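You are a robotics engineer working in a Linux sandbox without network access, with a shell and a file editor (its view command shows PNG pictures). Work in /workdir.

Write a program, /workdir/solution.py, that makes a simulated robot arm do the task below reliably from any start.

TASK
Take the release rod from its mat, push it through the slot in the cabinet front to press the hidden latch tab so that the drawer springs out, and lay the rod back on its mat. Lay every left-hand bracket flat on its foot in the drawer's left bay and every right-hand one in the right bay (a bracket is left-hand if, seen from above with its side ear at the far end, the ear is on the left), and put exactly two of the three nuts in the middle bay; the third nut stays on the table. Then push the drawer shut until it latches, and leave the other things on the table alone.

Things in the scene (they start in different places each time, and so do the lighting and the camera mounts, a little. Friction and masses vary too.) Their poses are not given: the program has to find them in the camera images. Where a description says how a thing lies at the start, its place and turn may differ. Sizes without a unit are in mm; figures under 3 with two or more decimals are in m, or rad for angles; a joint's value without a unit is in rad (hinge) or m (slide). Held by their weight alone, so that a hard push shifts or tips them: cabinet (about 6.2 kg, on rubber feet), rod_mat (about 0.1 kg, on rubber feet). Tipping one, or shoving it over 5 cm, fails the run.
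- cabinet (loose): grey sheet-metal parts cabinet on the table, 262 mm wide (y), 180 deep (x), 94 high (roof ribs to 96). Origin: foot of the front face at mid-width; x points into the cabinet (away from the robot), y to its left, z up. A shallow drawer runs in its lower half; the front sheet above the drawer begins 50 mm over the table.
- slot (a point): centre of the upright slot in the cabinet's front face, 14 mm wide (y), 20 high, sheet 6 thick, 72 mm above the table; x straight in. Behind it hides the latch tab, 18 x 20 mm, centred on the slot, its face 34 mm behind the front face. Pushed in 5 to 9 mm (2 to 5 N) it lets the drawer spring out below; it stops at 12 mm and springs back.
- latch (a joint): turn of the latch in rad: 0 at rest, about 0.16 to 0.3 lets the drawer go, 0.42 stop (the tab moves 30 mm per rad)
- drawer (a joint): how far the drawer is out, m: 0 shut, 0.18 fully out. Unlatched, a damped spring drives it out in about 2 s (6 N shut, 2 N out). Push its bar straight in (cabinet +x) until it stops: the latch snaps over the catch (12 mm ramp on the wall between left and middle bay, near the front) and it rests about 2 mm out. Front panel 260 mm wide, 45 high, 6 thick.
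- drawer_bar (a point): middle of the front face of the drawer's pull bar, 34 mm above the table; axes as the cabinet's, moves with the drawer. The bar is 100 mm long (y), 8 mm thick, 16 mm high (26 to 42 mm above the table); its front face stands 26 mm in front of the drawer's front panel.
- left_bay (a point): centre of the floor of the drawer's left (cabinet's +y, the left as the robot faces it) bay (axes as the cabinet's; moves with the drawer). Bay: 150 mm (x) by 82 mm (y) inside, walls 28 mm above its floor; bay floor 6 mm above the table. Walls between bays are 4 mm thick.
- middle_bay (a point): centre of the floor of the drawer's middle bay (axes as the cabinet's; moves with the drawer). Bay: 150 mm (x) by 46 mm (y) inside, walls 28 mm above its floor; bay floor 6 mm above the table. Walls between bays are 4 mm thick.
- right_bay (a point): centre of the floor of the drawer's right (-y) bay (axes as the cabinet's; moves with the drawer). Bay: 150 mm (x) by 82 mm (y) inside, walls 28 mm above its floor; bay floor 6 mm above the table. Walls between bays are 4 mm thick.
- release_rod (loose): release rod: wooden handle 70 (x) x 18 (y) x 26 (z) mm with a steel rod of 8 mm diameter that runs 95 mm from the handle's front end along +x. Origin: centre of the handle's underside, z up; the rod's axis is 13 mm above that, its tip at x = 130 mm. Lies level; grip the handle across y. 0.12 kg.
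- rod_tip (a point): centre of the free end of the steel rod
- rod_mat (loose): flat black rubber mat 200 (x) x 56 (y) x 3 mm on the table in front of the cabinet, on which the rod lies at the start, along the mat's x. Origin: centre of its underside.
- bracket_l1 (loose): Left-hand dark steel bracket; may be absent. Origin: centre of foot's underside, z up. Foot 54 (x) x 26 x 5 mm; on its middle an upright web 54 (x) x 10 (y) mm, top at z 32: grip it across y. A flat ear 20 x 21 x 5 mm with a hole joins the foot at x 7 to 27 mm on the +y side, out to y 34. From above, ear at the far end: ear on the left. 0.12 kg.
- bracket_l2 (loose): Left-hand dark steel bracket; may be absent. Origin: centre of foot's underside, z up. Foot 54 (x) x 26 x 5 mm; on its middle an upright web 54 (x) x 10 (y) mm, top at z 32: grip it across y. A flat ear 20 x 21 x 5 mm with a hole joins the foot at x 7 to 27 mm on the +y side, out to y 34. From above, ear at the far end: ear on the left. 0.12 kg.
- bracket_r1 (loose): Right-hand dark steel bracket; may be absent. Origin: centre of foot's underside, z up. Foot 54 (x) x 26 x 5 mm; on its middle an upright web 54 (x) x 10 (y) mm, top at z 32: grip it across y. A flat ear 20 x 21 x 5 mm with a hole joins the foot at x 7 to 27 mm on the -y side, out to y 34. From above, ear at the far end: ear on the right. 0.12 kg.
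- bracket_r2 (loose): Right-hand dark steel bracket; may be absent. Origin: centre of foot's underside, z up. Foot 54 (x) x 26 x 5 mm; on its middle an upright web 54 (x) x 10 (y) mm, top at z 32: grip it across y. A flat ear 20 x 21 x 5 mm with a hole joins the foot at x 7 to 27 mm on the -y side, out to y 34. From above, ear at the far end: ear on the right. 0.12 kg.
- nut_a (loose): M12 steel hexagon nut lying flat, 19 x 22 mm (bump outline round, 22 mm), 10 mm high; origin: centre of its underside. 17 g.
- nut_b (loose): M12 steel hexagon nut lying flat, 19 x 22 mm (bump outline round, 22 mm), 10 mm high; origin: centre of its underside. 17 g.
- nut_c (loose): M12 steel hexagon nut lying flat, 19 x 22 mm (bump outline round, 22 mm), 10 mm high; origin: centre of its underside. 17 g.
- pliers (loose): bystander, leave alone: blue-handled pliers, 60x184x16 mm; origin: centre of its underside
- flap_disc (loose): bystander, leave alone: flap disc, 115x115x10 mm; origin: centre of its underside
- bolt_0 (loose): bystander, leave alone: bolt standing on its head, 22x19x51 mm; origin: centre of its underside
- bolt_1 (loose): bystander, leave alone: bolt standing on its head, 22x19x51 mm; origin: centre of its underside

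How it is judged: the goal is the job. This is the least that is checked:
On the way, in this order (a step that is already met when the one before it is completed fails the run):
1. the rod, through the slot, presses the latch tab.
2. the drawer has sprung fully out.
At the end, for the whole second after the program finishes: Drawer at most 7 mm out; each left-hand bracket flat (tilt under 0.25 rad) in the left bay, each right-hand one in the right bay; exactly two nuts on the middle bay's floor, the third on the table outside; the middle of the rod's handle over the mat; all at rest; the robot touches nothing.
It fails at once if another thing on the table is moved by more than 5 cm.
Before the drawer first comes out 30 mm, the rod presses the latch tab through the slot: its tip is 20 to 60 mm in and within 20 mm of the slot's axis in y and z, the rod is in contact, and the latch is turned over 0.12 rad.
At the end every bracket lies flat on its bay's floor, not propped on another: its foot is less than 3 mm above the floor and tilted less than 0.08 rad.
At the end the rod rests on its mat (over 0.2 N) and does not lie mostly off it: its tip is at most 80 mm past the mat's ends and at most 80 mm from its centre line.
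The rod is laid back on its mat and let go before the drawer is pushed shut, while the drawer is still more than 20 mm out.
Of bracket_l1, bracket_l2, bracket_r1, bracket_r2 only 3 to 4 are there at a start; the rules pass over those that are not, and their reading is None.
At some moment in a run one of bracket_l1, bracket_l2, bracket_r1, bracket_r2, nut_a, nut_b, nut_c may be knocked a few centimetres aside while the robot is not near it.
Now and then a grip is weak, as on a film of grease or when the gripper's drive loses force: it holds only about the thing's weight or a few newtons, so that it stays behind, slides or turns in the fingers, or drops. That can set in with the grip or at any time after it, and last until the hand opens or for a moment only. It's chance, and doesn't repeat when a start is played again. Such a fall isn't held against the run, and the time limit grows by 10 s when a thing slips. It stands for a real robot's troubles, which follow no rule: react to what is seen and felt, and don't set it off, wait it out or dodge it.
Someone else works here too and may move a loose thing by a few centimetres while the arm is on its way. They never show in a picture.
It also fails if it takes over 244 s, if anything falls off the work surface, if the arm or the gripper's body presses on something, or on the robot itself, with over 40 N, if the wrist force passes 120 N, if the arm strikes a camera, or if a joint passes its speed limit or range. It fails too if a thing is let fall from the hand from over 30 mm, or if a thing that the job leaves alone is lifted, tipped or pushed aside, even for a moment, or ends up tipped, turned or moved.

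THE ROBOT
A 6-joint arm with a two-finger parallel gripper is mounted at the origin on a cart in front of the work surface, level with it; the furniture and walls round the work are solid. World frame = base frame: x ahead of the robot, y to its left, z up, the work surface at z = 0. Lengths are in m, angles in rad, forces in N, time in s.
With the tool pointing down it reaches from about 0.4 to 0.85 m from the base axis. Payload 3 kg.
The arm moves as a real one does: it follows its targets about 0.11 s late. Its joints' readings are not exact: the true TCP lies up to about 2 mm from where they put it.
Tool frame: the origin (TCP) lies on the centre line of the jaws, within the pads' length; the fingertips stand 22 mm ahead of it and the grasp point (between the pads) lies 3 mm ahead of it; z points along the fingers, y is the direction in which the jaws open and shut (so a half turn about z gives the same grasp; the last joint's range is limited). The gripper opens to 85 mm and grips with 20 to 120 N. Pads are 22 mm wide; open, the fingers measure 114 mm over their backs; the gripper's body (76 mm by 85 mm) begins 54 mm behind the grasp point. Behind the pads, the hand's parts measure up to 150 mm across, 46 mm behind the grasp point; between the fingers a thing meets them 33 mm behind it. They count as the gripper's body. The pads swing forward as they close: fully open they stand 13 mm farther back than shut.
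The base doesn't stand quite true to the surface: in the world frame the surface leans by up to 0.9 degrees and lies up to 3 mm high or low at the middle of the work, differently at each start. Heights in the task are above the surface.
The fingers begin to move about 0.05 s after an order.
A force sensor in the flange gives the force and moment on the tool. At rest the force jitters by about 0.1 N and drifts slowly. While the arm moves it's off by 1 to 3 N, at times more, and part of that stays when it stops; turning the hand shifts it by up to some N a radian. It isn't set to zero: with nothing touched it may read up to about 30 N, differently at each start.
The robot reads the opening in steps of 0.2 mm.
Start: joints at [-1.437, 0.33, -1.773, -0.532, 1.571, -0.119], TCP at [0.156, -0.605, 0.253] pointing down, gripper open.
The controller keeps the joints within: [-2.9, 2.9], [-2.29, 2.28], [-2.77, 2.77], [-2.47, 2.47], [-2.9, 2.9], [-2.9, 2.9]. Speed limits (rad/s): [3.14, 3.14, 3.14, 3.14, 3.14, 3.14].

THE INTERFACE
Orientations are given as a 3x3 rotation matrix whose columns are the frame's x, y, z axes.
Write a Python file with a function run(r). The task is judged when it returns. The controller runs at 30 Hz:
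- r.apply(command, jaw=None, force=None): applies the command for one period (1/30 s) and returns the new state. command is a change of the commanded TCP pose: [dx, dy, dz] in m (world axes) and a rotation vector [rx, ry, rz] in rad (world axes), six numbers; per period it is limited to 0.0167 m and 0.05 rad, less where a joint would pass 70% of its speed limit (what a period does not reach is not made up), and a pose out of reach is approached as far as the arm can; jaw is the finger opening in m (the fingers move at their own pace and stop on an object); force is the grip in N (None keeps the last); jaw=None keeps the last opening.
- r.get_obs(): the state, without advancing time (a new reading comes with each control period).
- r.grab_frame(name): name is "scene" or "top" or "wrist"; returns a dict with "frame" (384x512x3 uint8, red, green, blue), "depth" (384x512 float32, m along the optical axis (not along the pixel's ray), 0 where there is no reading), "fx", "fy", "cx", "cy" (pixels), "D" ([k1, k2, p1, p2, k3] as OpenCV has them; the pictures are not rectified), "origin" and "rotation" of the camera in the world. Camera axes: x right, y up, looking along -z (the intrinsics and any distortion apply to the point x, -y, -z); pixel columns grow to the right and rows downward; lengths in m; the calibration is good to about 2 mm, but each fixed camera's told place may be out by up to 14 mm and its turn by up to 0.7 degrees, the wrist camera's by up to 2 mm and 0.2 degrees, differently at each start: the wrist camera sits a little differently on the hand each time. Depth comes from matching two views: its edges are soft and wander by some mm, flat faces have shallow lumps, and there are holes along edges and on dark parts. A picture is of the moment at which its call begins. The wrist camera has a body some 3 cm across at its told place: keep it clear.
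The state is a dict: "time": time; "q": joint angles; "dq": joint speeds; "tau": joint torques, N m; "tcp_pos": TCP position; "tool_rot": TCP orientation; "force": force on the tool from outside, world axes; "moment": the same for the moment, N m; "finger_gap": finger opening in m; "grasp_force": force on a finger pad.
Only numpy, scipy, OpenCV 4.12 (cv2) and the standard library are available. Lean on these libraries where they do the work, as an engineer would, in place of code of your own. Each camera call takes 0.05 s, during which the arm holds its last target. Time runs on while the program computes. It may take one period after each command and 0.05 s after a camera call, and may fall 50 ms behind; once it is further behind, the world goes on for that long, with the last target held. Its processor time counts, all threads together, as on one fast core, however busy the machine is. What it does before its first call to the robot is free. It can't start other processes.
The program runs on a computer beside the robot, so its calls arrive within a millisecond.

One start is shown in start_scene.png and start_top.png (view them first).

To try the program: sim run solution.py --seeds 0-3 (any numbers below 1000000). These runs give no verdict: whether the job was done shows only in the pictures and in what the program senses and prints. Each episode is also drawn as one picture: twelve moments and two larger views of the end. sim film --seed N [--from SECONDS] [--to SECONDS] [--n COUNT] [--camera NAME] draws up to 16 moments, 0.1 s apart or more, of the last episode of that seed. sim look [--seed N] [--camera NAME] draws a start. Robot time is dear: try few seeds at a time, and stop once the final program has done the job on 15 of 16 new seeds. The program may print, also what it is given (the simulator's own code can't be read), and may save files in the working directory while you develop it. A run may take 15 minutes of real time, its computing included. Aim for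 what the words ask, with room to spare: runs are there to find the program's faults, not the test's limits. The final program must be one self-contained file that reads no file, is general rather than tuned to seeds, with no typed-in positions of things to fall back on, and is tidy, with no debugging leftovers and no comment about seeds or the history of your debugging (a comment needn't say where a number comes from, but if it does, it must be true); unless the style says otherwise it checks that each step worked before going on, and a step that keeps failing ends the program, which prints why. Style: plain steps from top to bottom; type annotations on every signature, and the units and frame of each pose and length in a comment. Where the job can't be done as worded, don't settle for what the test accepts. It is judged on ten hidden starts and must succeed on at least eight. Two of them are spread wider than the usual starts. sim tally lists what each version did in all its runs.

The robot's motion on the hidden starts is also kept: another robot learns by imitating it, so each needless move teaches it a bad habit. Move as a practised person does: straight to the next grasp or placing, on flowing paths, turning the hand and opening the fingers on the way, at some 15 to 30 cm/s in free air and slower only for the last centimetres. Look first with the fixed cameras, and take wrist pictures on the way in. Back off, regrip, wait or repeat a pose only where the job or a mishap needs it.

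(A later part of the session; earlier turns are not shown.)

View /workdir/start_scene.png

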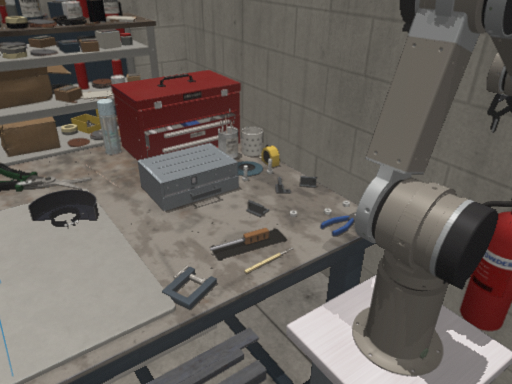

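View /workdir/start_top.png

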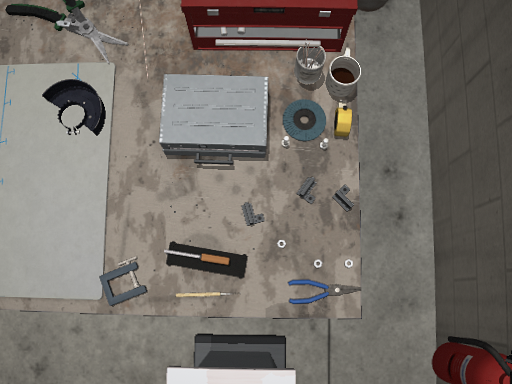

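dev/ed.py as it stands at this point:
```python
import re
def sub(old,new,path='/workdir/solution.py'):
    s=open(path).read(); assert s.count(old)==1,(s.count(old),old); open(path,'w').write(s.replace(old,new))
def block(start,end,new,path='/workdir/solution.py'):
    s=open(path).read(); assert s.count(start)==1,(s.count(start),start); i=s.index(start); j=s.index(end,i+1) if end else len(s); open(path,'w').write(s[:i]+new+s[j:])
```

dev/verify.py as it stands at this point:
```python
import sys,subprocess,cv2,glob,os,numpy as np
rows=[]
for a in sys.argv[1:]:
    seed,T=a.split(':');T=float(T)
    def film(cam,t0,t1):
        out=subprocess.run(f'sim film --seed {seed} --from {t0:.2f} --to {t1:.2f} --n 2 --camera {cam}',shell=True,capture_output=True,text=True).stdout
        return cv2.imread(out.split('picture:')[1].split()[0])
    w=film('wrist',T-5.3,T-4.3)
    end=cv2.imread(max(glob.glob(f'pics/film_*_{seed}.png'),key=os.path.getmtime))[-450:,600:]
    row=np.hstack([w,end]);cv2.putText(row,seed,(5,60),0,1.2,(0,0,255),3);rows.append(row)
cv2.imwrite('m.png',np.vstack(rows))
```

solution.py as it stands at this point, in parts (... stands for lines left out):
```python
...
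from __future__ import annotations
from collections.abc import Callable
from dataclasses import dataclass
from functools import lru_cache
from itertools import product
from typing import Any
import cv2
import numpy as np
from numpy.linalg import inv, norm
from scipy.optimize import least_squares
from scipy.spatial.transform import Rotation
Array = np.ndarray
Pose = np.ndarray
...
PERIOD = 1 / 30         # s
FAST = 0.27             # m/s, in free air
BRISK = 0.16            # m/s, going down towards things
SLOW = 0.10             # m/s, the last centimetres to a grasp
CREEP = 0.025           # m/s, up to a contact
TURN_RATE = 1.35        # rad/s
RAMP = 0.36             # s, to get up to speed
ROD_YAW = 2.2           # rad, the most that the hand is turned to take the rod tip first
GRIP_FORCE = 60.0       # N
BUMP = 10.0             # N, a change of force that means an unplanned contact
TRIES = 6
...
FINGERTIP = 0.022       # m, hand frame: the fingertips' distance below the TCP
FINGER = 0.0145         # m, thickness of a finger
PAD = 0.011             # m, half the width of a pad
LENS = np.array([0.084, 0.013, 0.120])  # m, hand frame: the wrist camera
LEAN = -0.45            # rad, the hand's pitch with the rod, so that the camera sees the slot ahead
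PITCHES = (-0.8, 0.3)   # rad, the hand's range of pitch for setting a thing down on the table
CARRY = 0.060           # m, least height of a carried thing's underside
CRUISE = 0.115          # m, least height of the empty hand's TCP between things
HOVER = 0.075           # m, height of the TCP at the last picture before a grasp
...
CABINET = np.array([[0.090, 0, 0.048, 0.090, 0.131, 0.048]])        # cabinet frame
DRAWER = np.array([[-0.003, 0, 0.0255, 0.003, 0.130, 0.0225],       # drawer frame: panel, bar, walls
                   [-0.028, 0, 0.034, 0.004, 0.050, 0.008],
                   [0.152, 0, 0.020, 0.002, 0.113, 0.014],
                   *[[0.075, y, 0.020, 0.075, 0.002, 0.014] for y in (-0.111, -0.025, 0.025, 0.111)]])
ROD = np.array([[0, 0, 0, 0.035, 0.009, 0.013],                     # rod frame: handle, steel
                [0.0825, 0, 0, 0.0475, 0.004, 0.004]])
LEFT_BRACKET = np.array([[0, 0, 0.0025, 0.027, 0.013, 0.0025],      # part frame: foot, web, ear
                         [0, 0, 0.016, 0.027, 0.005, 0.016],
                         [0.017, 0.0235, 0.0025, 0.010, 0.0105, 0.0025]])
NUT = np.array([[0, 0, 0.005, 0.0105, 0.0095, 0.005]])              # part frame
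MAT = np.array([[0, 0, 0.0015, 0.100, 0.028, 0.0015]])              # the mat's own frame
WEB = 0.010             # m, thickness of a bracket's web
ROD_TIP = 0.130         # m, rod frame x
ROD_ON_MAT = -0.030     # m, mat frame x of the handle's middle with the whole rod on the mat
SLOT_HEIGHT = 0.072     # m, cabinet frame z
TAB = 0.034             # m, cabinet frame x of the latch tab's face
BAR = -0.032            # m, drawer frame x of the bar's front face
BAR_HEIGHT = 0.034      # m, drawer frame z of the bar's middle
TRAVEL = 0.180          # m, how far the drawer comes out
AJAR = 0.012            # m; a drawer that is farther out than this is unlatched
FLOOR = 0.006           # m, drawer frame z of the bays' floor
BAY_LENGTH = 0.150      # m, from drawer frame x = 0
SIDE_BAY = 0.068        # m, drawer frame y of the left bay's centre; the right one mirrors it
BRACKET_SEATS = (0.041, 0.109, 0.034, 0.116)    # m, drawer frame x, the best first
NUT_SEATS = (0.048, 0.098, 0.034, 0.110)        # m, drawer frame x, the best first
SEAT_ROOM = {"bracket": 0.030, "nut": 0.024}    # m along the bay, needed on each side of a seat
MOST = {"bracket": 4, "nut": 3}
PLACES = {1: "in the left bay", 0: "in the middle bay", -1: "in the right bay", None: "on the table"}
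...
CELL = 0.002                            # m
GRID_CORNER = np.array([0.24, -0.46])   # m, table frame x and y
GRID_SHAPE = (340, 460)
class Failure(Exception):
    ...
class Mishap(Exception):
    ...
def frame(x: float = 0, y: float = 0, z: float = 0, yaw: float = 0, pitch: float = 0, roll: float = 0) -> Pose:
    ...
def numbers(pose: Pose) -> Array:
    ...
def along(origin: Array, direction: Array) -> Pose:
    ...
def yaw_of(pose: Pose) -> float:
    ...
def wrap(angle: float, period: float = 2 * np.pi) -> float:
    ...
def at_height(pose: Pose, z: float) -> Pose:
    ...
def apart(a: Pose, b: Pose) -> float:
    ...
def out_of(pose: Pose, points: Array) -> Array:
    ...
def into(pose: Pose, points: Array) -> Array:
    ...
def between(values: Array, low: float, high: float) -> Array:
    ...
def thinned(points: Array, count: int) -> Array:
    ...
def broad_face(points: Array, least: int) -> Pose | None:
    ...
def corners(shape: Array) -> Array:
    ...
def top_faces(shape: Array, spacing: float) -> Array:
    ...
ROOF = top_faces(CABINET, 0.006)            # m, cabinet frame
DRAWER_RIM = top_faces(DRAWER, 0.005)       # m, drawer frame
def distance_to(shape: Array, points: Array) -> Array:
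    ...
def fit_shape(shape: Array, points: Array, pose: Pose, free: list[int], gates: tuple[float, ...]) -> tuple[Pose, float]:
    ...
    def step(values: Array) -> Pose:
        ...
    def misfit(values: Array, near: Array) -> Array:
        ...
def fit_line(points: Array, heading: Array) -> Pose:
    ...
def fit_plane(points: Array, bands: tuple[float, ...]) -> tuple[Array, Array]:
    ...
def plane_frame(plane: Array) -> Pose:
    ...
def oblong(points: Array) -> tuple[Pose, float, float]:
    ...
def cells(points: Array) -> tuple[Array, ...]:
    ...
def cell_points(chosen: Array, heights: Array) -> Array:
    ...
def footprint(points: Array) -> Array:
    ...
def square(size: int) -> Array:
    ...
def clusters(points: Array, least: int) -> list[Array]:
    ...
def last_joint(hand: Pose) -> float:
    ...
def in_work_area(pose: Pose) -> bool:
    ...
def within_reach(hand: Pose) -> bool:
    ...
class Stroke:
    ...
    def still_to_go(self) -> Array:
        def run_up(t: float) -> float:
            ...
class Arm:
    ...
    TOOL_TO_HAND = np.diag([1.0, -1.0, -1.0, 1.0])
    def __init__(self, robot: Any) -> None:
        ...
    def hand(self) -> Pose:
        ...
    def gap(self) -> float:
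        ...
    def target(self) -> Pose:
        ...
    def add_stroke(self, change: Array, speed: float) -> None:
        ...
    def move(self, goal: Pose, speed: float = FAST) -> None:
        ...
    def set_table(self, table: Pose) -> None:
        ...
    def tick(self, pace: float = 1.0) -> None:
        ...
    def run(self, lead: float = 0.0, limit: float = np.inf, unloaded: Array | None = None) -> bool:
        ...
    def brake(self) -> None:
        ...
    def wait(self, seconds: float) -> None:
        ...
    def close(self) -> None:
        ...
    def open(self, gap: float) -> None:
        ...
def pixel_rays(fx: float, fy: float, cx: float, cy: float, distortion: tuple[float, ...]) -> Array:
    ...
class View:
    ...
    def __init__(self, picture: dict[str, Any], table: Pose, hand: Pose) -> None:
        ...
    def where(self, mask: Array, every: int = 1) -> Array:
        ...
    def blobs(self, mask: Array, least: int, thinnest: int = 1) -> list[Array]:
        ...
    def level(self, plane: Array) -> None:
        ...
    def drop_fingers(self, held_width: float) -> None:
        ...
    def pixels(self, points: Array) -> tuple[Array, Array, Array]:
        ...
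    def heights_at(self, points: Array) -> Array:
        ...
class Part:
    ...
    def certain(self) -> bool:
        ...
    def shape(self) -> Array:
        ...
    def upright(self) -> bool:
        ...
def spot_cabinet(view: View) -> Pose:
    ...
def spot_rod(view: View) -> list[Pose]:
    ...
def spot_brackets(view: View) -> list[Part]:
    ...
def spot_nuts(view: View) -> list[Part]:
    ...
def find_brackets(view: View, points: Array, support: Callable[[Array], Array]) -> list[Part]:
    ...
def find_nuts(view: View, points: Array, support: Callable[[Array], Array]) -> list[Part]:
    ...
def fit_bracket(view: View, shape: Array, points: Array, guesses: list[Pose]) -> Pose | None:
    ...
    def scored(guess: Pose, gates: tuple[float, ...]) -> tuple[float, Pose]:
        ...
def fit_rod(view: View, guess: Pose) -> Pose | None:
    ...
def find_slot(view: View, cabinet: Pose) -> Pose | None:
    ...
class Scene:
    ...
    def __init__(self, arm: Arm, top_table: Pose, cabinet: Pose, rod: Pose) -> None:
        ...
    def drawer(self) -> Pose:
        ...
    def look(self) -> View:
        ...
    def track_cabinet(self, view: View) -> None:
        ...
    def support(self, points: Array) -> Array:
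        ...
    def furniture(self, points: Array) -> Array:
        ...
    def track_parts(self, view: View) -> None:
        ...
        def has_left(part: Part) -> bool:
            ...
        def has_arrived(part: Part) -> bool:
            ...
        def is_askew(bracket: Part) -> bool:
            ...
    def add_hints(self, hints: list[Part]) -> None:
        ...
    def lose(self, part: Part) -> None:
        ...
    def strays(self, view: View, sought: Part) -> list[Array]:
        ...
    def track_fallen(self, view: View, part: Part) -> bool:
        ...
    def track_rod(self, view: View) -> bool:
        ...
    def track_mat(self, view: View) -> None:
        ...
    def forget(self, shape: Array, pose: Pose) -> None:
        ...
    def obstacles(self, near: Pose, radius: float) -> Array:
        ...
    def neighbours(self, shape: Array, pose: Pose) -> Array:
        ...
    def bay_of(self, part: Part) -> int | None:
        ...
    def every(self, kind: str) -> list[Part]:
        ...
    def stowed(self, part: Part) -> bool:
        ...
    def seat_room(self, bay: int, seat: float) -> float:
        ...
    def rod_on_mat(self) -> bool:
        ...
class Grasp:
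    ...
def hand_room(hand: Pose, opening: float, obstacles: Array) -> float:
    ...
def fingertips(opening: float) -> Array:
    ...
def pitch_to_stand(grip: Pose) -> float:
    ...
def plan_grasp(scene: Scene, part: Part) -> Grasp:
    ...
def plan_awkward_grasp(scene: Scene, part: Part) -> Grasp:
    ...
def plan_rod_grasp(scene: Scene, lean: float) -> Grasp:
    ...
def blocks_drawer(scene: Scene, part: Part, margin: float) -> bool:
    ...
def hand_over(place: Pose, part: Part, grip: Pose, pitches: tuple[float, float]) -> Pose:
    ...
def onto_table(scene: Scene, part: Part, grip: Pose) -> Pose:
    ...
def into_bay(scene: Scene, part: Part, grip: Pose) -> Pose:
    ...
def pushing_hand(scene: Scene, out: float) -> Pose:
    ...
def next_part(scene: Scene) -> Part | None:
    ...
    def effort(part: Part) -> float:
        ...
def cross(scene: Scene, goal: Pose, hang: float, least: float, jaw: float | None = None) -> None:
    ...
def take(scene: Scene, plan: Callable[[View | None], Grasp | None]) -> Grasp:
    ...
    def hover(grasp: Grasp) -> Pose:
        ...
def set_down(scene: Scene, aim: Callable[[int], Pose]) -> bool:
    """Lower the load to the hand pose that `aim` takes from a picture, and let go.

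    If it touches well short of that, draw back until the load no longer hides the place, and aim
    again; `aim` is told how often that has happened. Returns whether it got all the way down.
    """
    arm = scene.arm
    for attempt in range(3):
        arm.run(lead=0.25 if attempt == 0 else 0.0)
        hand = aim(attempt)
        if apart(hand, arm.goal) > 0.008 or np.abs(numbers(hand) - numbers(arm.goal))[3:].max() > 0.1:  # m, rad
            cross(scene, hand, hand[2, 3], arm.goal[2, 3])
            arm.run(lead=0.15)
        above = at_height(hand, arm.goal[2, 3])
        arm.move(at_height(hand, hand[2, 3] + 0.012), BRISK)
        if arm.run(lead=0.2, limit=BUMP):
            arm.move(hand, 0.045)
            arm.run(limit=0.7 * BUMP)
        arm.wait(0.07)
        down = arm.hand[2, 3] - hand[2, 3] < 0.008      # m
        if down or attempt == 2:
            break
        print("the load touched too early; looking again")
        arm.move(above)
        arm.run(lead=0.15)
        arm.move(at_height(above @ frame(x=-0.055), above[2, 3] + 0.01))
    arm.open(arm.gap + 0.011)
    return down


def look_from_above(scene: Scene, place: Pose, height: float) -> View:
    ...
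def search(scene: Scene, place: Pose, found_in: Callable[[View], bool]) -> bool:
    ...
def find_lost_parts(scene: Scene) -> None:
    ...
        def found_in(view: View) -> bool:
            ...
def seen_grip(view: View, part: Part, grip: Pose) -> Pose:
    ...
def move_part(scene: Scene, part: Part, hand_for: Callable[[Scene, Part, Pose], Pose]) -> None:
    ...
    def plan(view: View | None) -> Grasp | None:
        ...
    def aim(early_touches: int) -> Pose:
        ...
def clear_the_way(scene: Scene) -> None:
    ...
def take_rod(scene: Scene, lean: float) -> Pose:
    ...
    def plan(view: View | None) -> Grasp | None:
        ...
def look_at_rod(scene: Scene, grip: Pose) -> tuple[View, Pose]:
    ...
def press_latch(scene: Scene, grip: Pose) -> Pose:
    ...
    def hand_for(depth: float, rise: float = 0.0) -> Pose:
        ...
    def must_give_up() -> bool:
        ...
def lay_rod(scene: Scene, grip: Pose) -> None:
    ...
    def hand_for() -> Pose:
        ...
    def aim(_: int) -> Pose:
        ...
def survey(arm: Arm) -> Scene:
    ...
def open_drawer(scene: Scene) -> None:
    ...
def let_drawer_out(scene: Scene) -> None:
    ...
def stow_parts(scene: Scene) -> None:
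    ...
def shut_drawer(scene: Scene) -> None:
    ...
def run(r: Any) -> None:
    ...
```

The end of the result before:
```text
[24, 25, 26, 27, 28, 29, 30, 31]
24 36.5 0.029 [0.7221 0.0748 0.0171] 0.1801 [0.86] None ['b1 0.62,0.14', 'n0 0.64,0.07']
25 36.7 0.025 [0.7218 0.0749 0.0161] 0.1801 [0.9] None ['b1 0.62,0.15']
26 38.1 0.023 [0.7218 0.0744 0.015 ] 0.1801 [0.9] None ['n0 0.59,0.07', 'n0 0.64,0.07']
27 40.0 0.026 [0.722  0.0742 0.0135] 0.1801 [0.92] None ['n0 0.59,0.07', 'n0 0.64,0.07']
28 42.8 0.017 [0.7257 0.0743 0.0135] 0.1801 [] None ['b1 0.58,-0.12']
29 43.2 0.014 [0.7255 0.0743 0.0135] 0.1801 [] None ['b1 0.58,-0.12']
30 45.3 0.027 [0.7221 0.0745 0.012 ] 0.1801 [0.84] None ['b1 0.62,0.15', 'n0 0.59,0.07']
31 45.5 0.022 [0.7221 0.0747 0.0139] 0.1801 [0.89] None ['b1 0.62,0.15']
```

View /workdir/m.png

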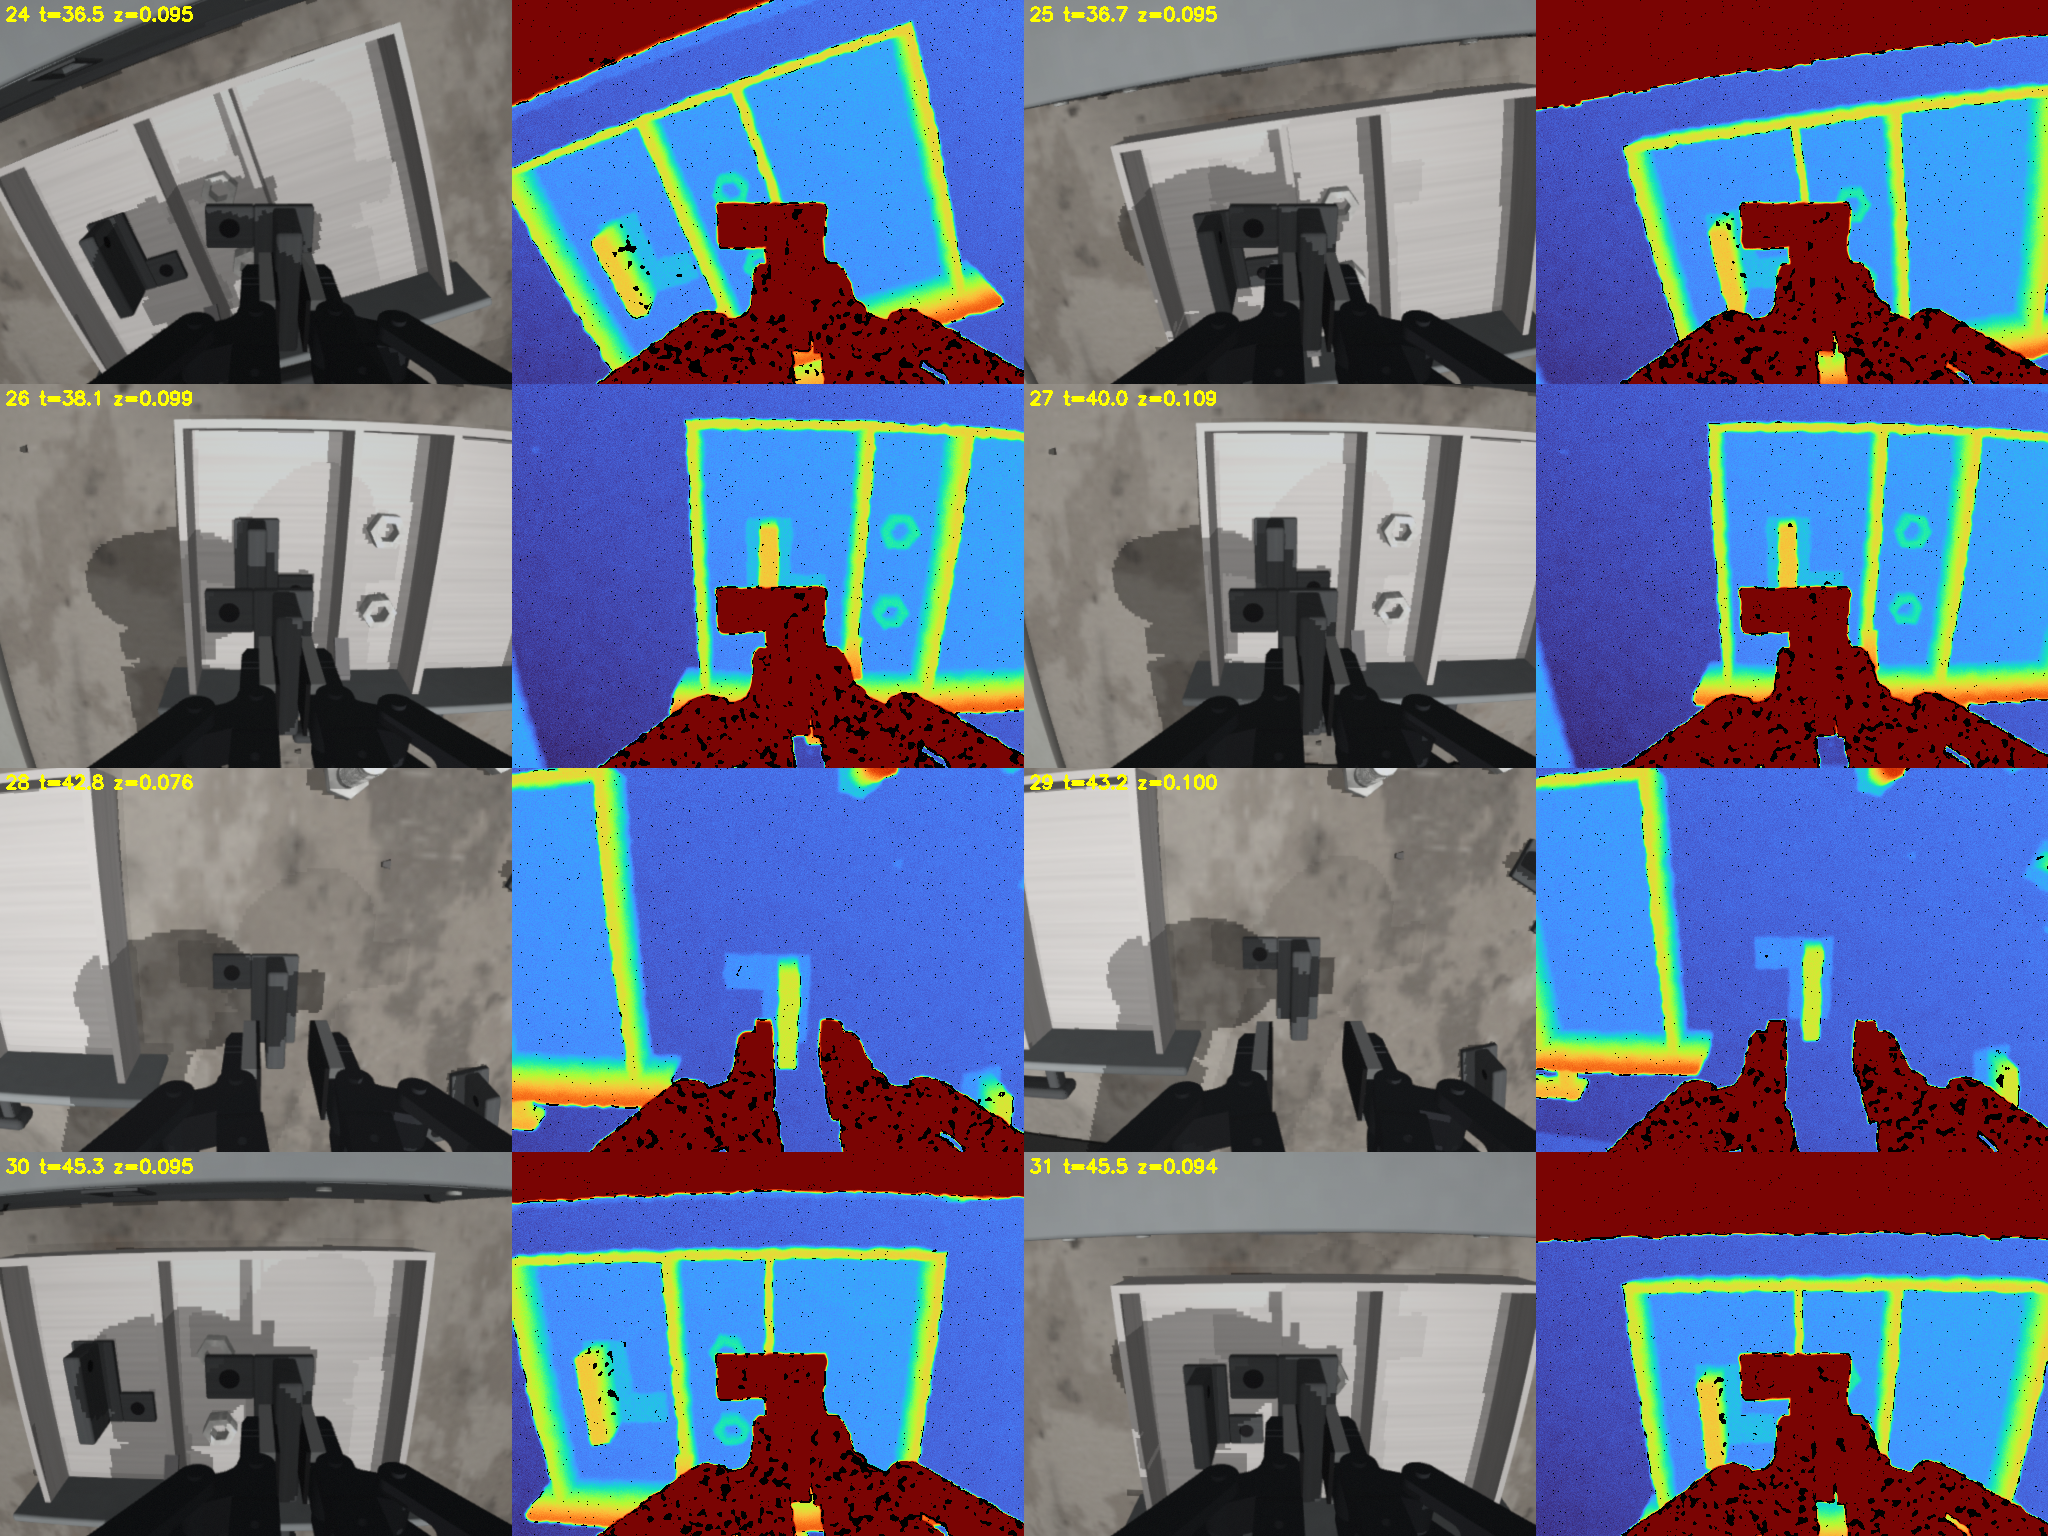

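```bash
cd /workdir/dev && cat > e18.py <<'E'
from ed import *
sub('''        arm.move(above)
        arm.run(lead=0.15)
        arm.move(at_height(above @ frame(x=-0.055), above[2, 3] + 0.01))
''','''        drawn_back = above @ frame(x=-0.085)    # m
        cross(scene, drawn_back if within_reach(drawn_back) else above, hand[2, 3], above[2, 3] + 0.01)
''')
E
python3 e18.py; cd ..; cat > dev/batch.sh <<'E'
cd /workdir; sim run solution.py --seeds $1 | tee dev/last.txt | grep -v "drawn,\|set a .* bay$"; cat dev/last.txt >> dev/all.txt; sim tally | tail -1; python3 dev/verify.py $(sed -n 's/^seed \([0-9]*\): ran (\([0-9.]*\) s.*/\1:\2/p' dev/last.txt)
E
bash dev/batch.sh 200-203
```

View /workdir/m.png

```text
seed 200: ran (50.8 s)
  peaks (forces smoothed over 0.04 s; joint_speed as a share of its limit): {'wrist_N': 25.83, 'joint_speed': 0.56}
  printed:
    found 4 brackets and 3 nuts
    the drawer is open and the rod is back on its mat
    4 brackets and 2 nuts are seen flat in their bays
    the drawer has latched, 2 mm out
    done
seed 201: ran (52.63 s, 0.12 s of it while the program computed)
  peaks (forces smoothed over 0.04 s; joint_speed as a share of its limit): {'wrist_N': 25.92, 'joint_speed': 0.54}; upsets: ['bracket_r2 knocked at 9.4 s']
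  printed:
    found 4 brackets and 3 nuts
    the drawer is open and the rod is back on its mat
    4 brackets and 2 nuts are seen flat in their bays
    the drawer has latched, 2 mm out
    done
seed 202: ran (57.75 s, 0.08 s of it while the program computed)
  peaks (forces smoothed over 0.04 s; joint_speed as a share of its limit): {'wrist_N': 29.89, 'joint_speed': 0.55}; upsets: ['bracket_l2 knocked at 32.7 s']
  printed:
    found 4 brackets and 3 nuts
    moved a bracket out of the drawer's way
    the drawer is open and the rod is back on its mat
    the load touched too early; looking again
    4 brackets and 2 nuts are seen flat in their bays
    the drawer has latched, 2 mm out
    done
seed 203: ran (55.89 s, 0.11 s of it while the program computed)
  peaks (forces smoothed over 0.04 s; joint_speed as a share of its limit): {'wrist_N': 29.57, 'joint_speed': 0.57}; upsets: ['cabinet was moved 23 mm at 6.7 s', 'nut_c knocked at 13.9 s']
  printed:
    found 4 brackets and 3 nuts
    the drawer is open and the rod is back on its mat
    stowing a bracket: it slipped out of the fingers
    4 brackets and 2 nuts are seen flat in their bays
    the drawer has latched, 2 mm out
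    done
4 run
version 15, solution.py as it stands: 4 runs, on seeds 200-203; peak wrist force 30 N, highest fall 2 mm, largest shift of a thing to be left alone 0 mm
```

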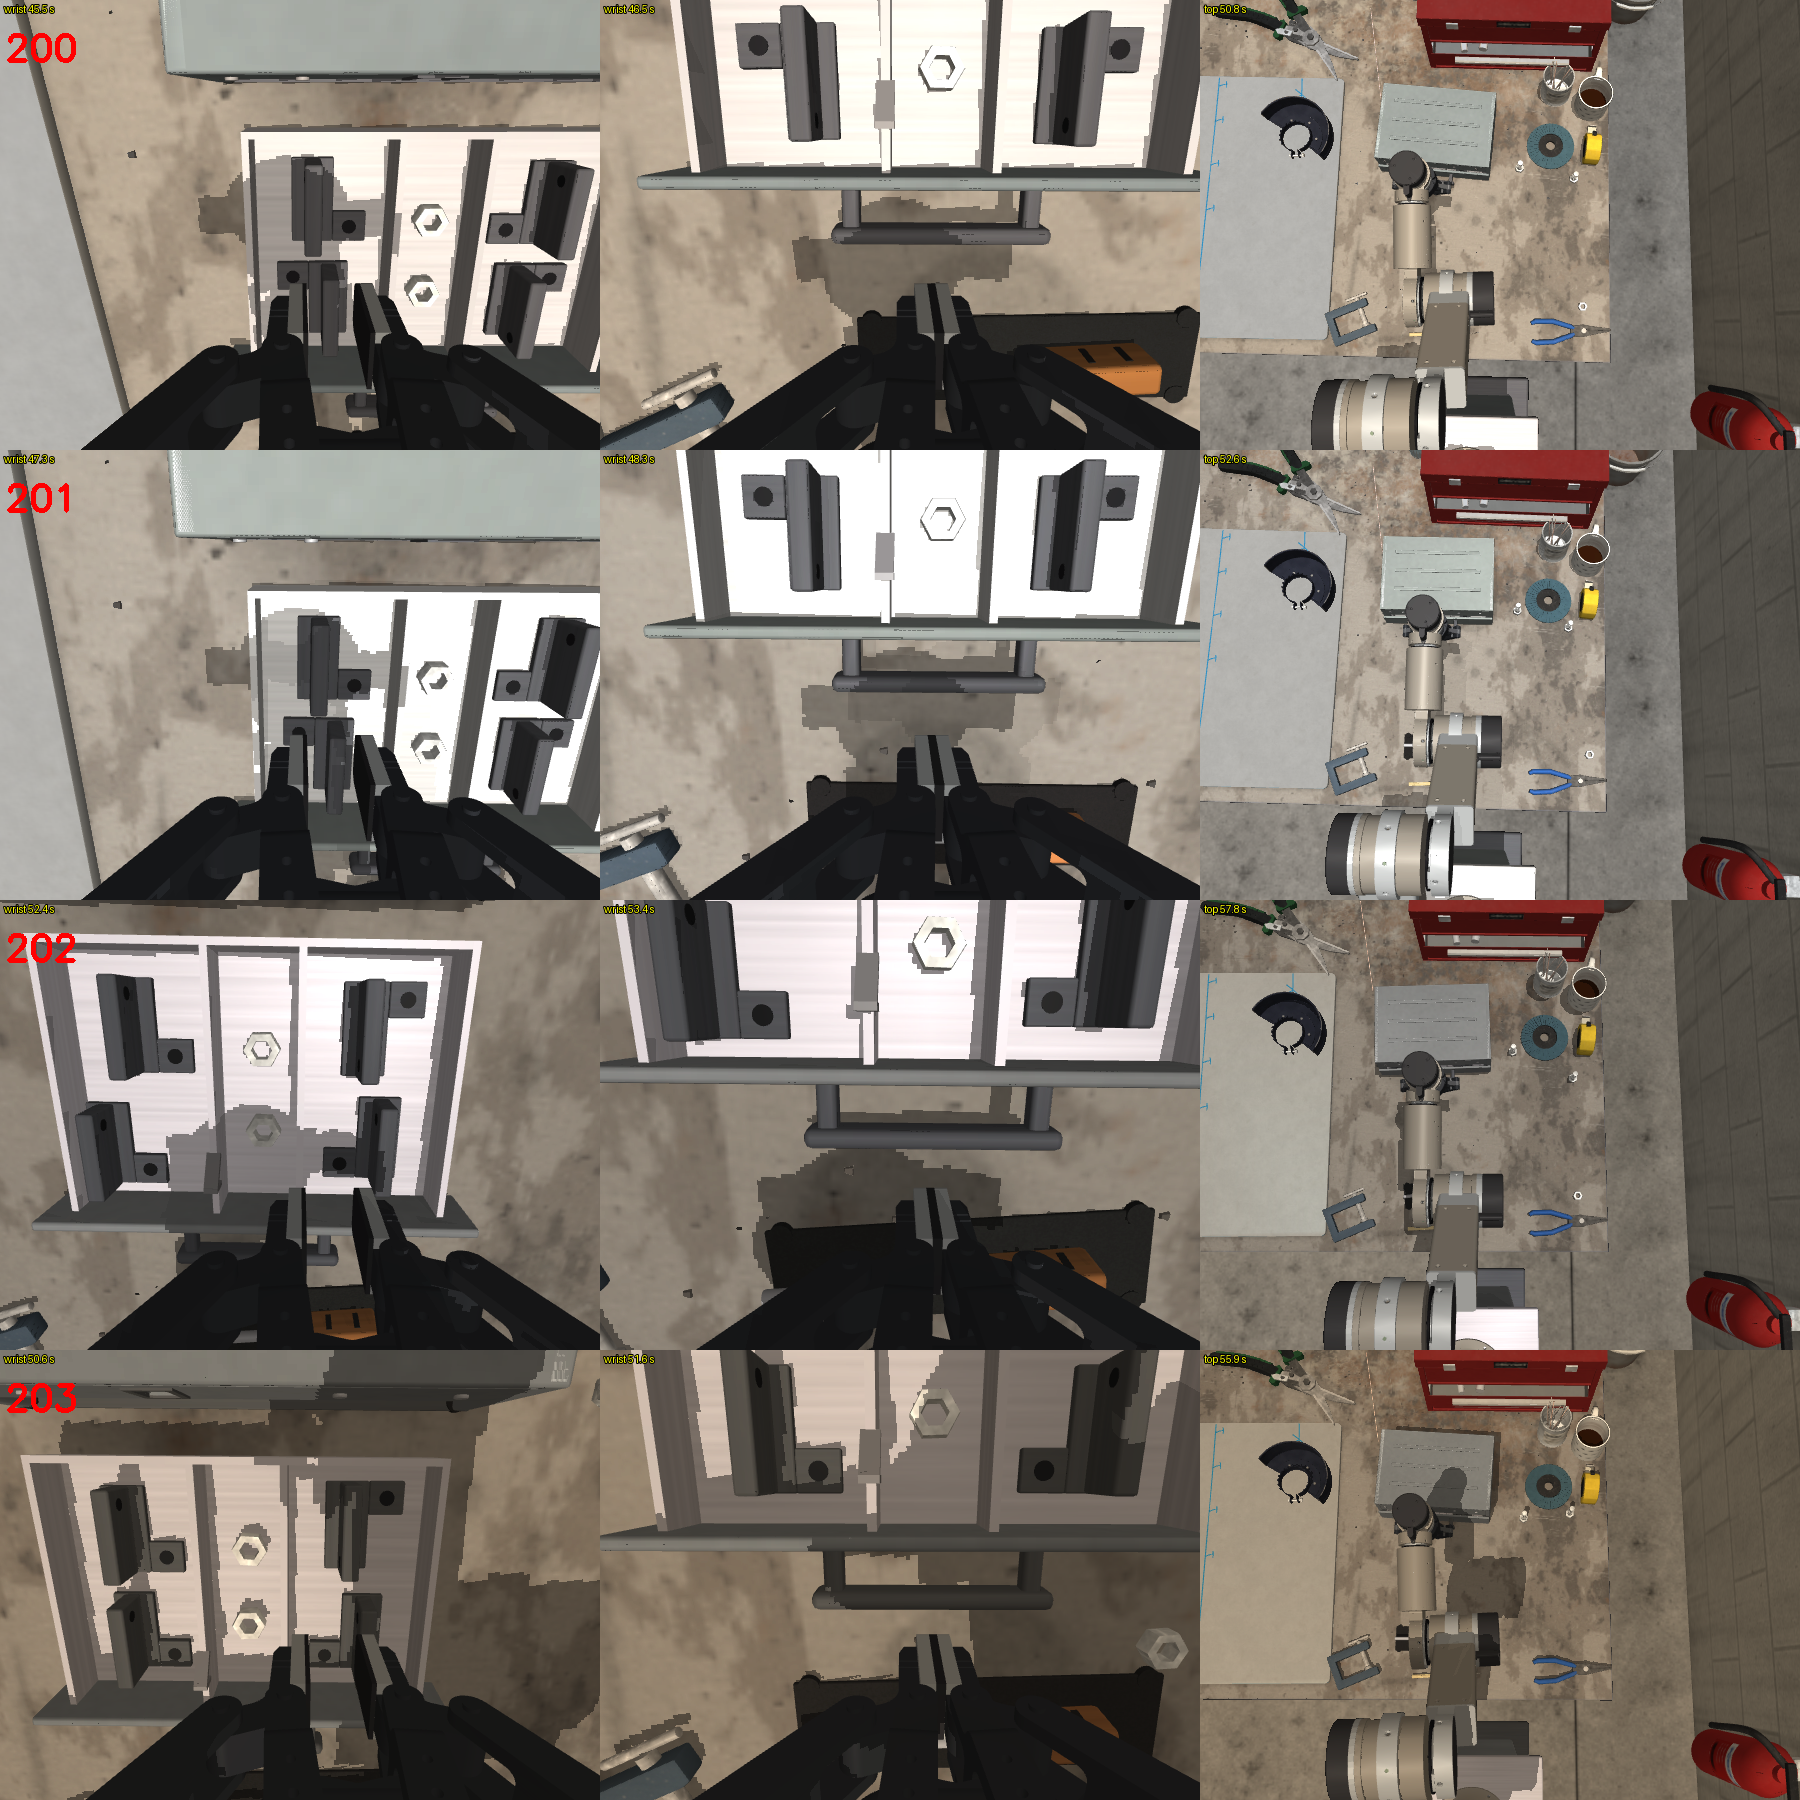

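```bash
cd /workdir && sed -n '/seed 202: ran/,/done/p' dev/last.txt | tail -12; sim film --seed 202 --from 33 --to 53 --n 16 --camera wrist; cp pics/$(ls -t pics | head -1) m3.png
```

View /workdir/m3.png

```text
    moved a bracket out of the drawer's way
    the drawer is open and the rod is back on its mat
    set a nut down in the middle bay
    set a nut down in the middle bay
    set a bracket down in the left bay
    set a bracket down in the right bay
    the load touched too early; looking again
    set a bracket down in the left bay
    set a bracket down in the right bay
    4 brackets and 2 nuts are seen flat in their bays
    the drawer has latched, 2 mm out
    done
picture: /workdir/pics/part_19_202.png
```

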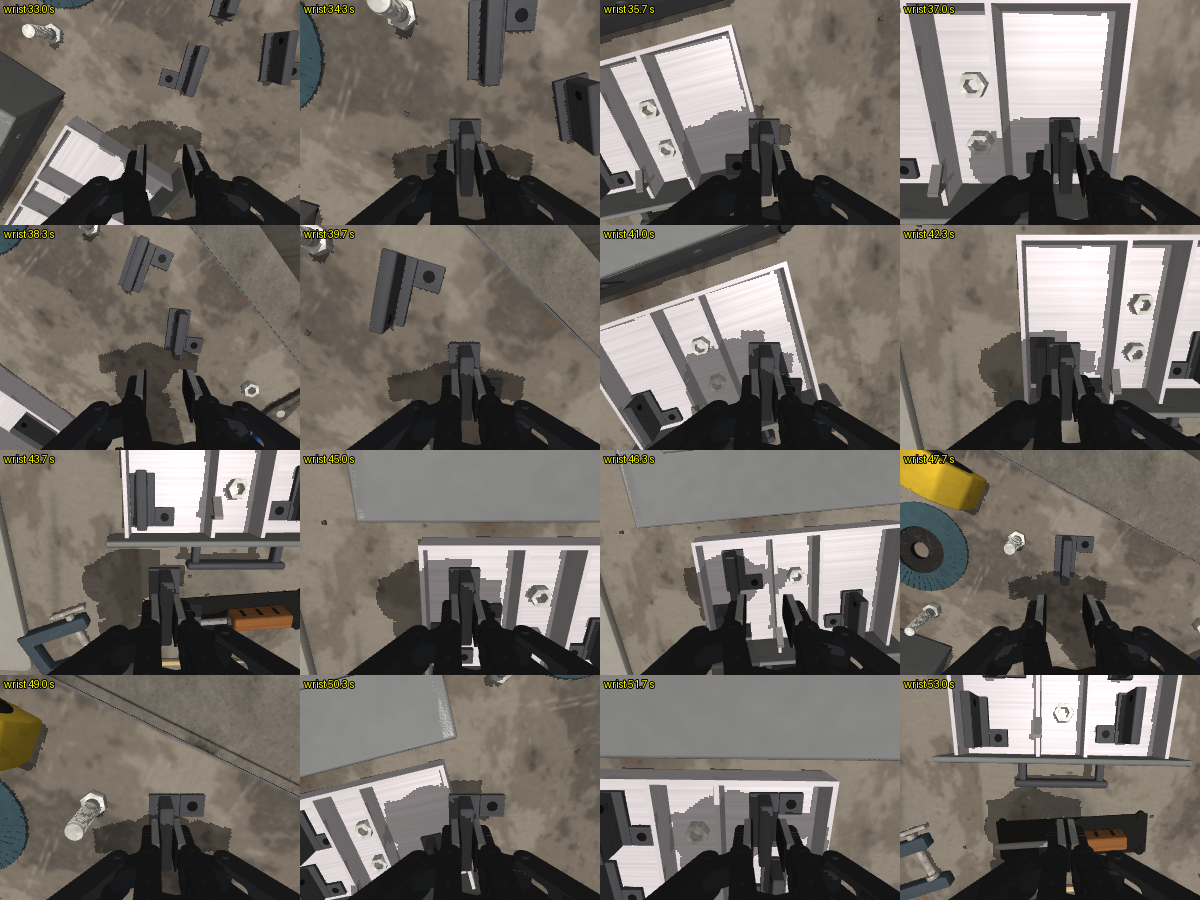

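```bash
cd /workdir && bash dev/batch.sh 204-207
```

View /workdir/m.png

```text
seed 204: ran (52.61 s, 0.14 s of it while the program computed)
  peaks (forces smoothed over 0.04 s; joint_speed as a share of its limit): {'wrist_N': 30.6, 'joint_speed': 0.58}; upsets: ['bracket_l1 knocked at 23.4 s']
  printed:
    found 4 brackets and 3 nuts
    the drawer is open and the rod is back on its mat
    4 brackets and 2 nuts are seen flat in their bays
    the drawer has latched, 2 mm out
    done
seed 205: ran (43.71 s, 0.14 s of it while the program computed)
  peaks (forces smoothed over 0.04 s; joint_speed as a share of its limit): {'wrist_N': 23.91, 'joint_speed': 0.56}; upsets: ['cabinet was moved 21 mm at 6.0 s', 'bracket_l1 knocked at 11.7 s']
  printed:
    found 3 brackets and 3 nuts
    the drawer is open and the rod is back on its mat
    3 brackets and 2 nuts are seen flat in their bays
    the drawer has latched, 4 mm out
    done
seed 206: ran (51.52 s, 0.15 s of it while the program computed)
  peaks (forces smoothed over 0.04 s; joint_speed as a share of its limit): {'wrist_N': 27.81, 'joint_speed': 0.55}; upsets: ['cabinet was moved 22 mm at 7.1 s']
  printed:
    found 4 brackets and 3 nuts
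    the drawer is open and the rod is back on its mat
    4 brackets and 2 nuts are seen flat in their bays
    the drawer has latched, 1 mm out
    done
seed 207: ran (54.99 s, 0.11 s of it while the program computed)
  peaks (forces smoothed over 0.04 s; joint_speed as a share of its limit): {'wrist_N': 32.57, 'joint_speed': 0.54}; upsets: ['cabinet was moved 16 mm at 4.4 s', 'nut_a knocked at 40.0 s']
  printed:
    found 4 brackets and 3 nuts
    the drawer is open and the rod is back on its mat
    stowing a bracket: it slipped out of the fingers
    4 brackets and 2 nuts are seen flat in their bays
    the drawer has latched, 2 mm out
    done
4 run
version 15, solution.py as it stands: 8 runs, on seeds 200-207; peak wrist force 33 N, highest fall 727 mm, largest shift of a thing to be left alone 0 mm
```

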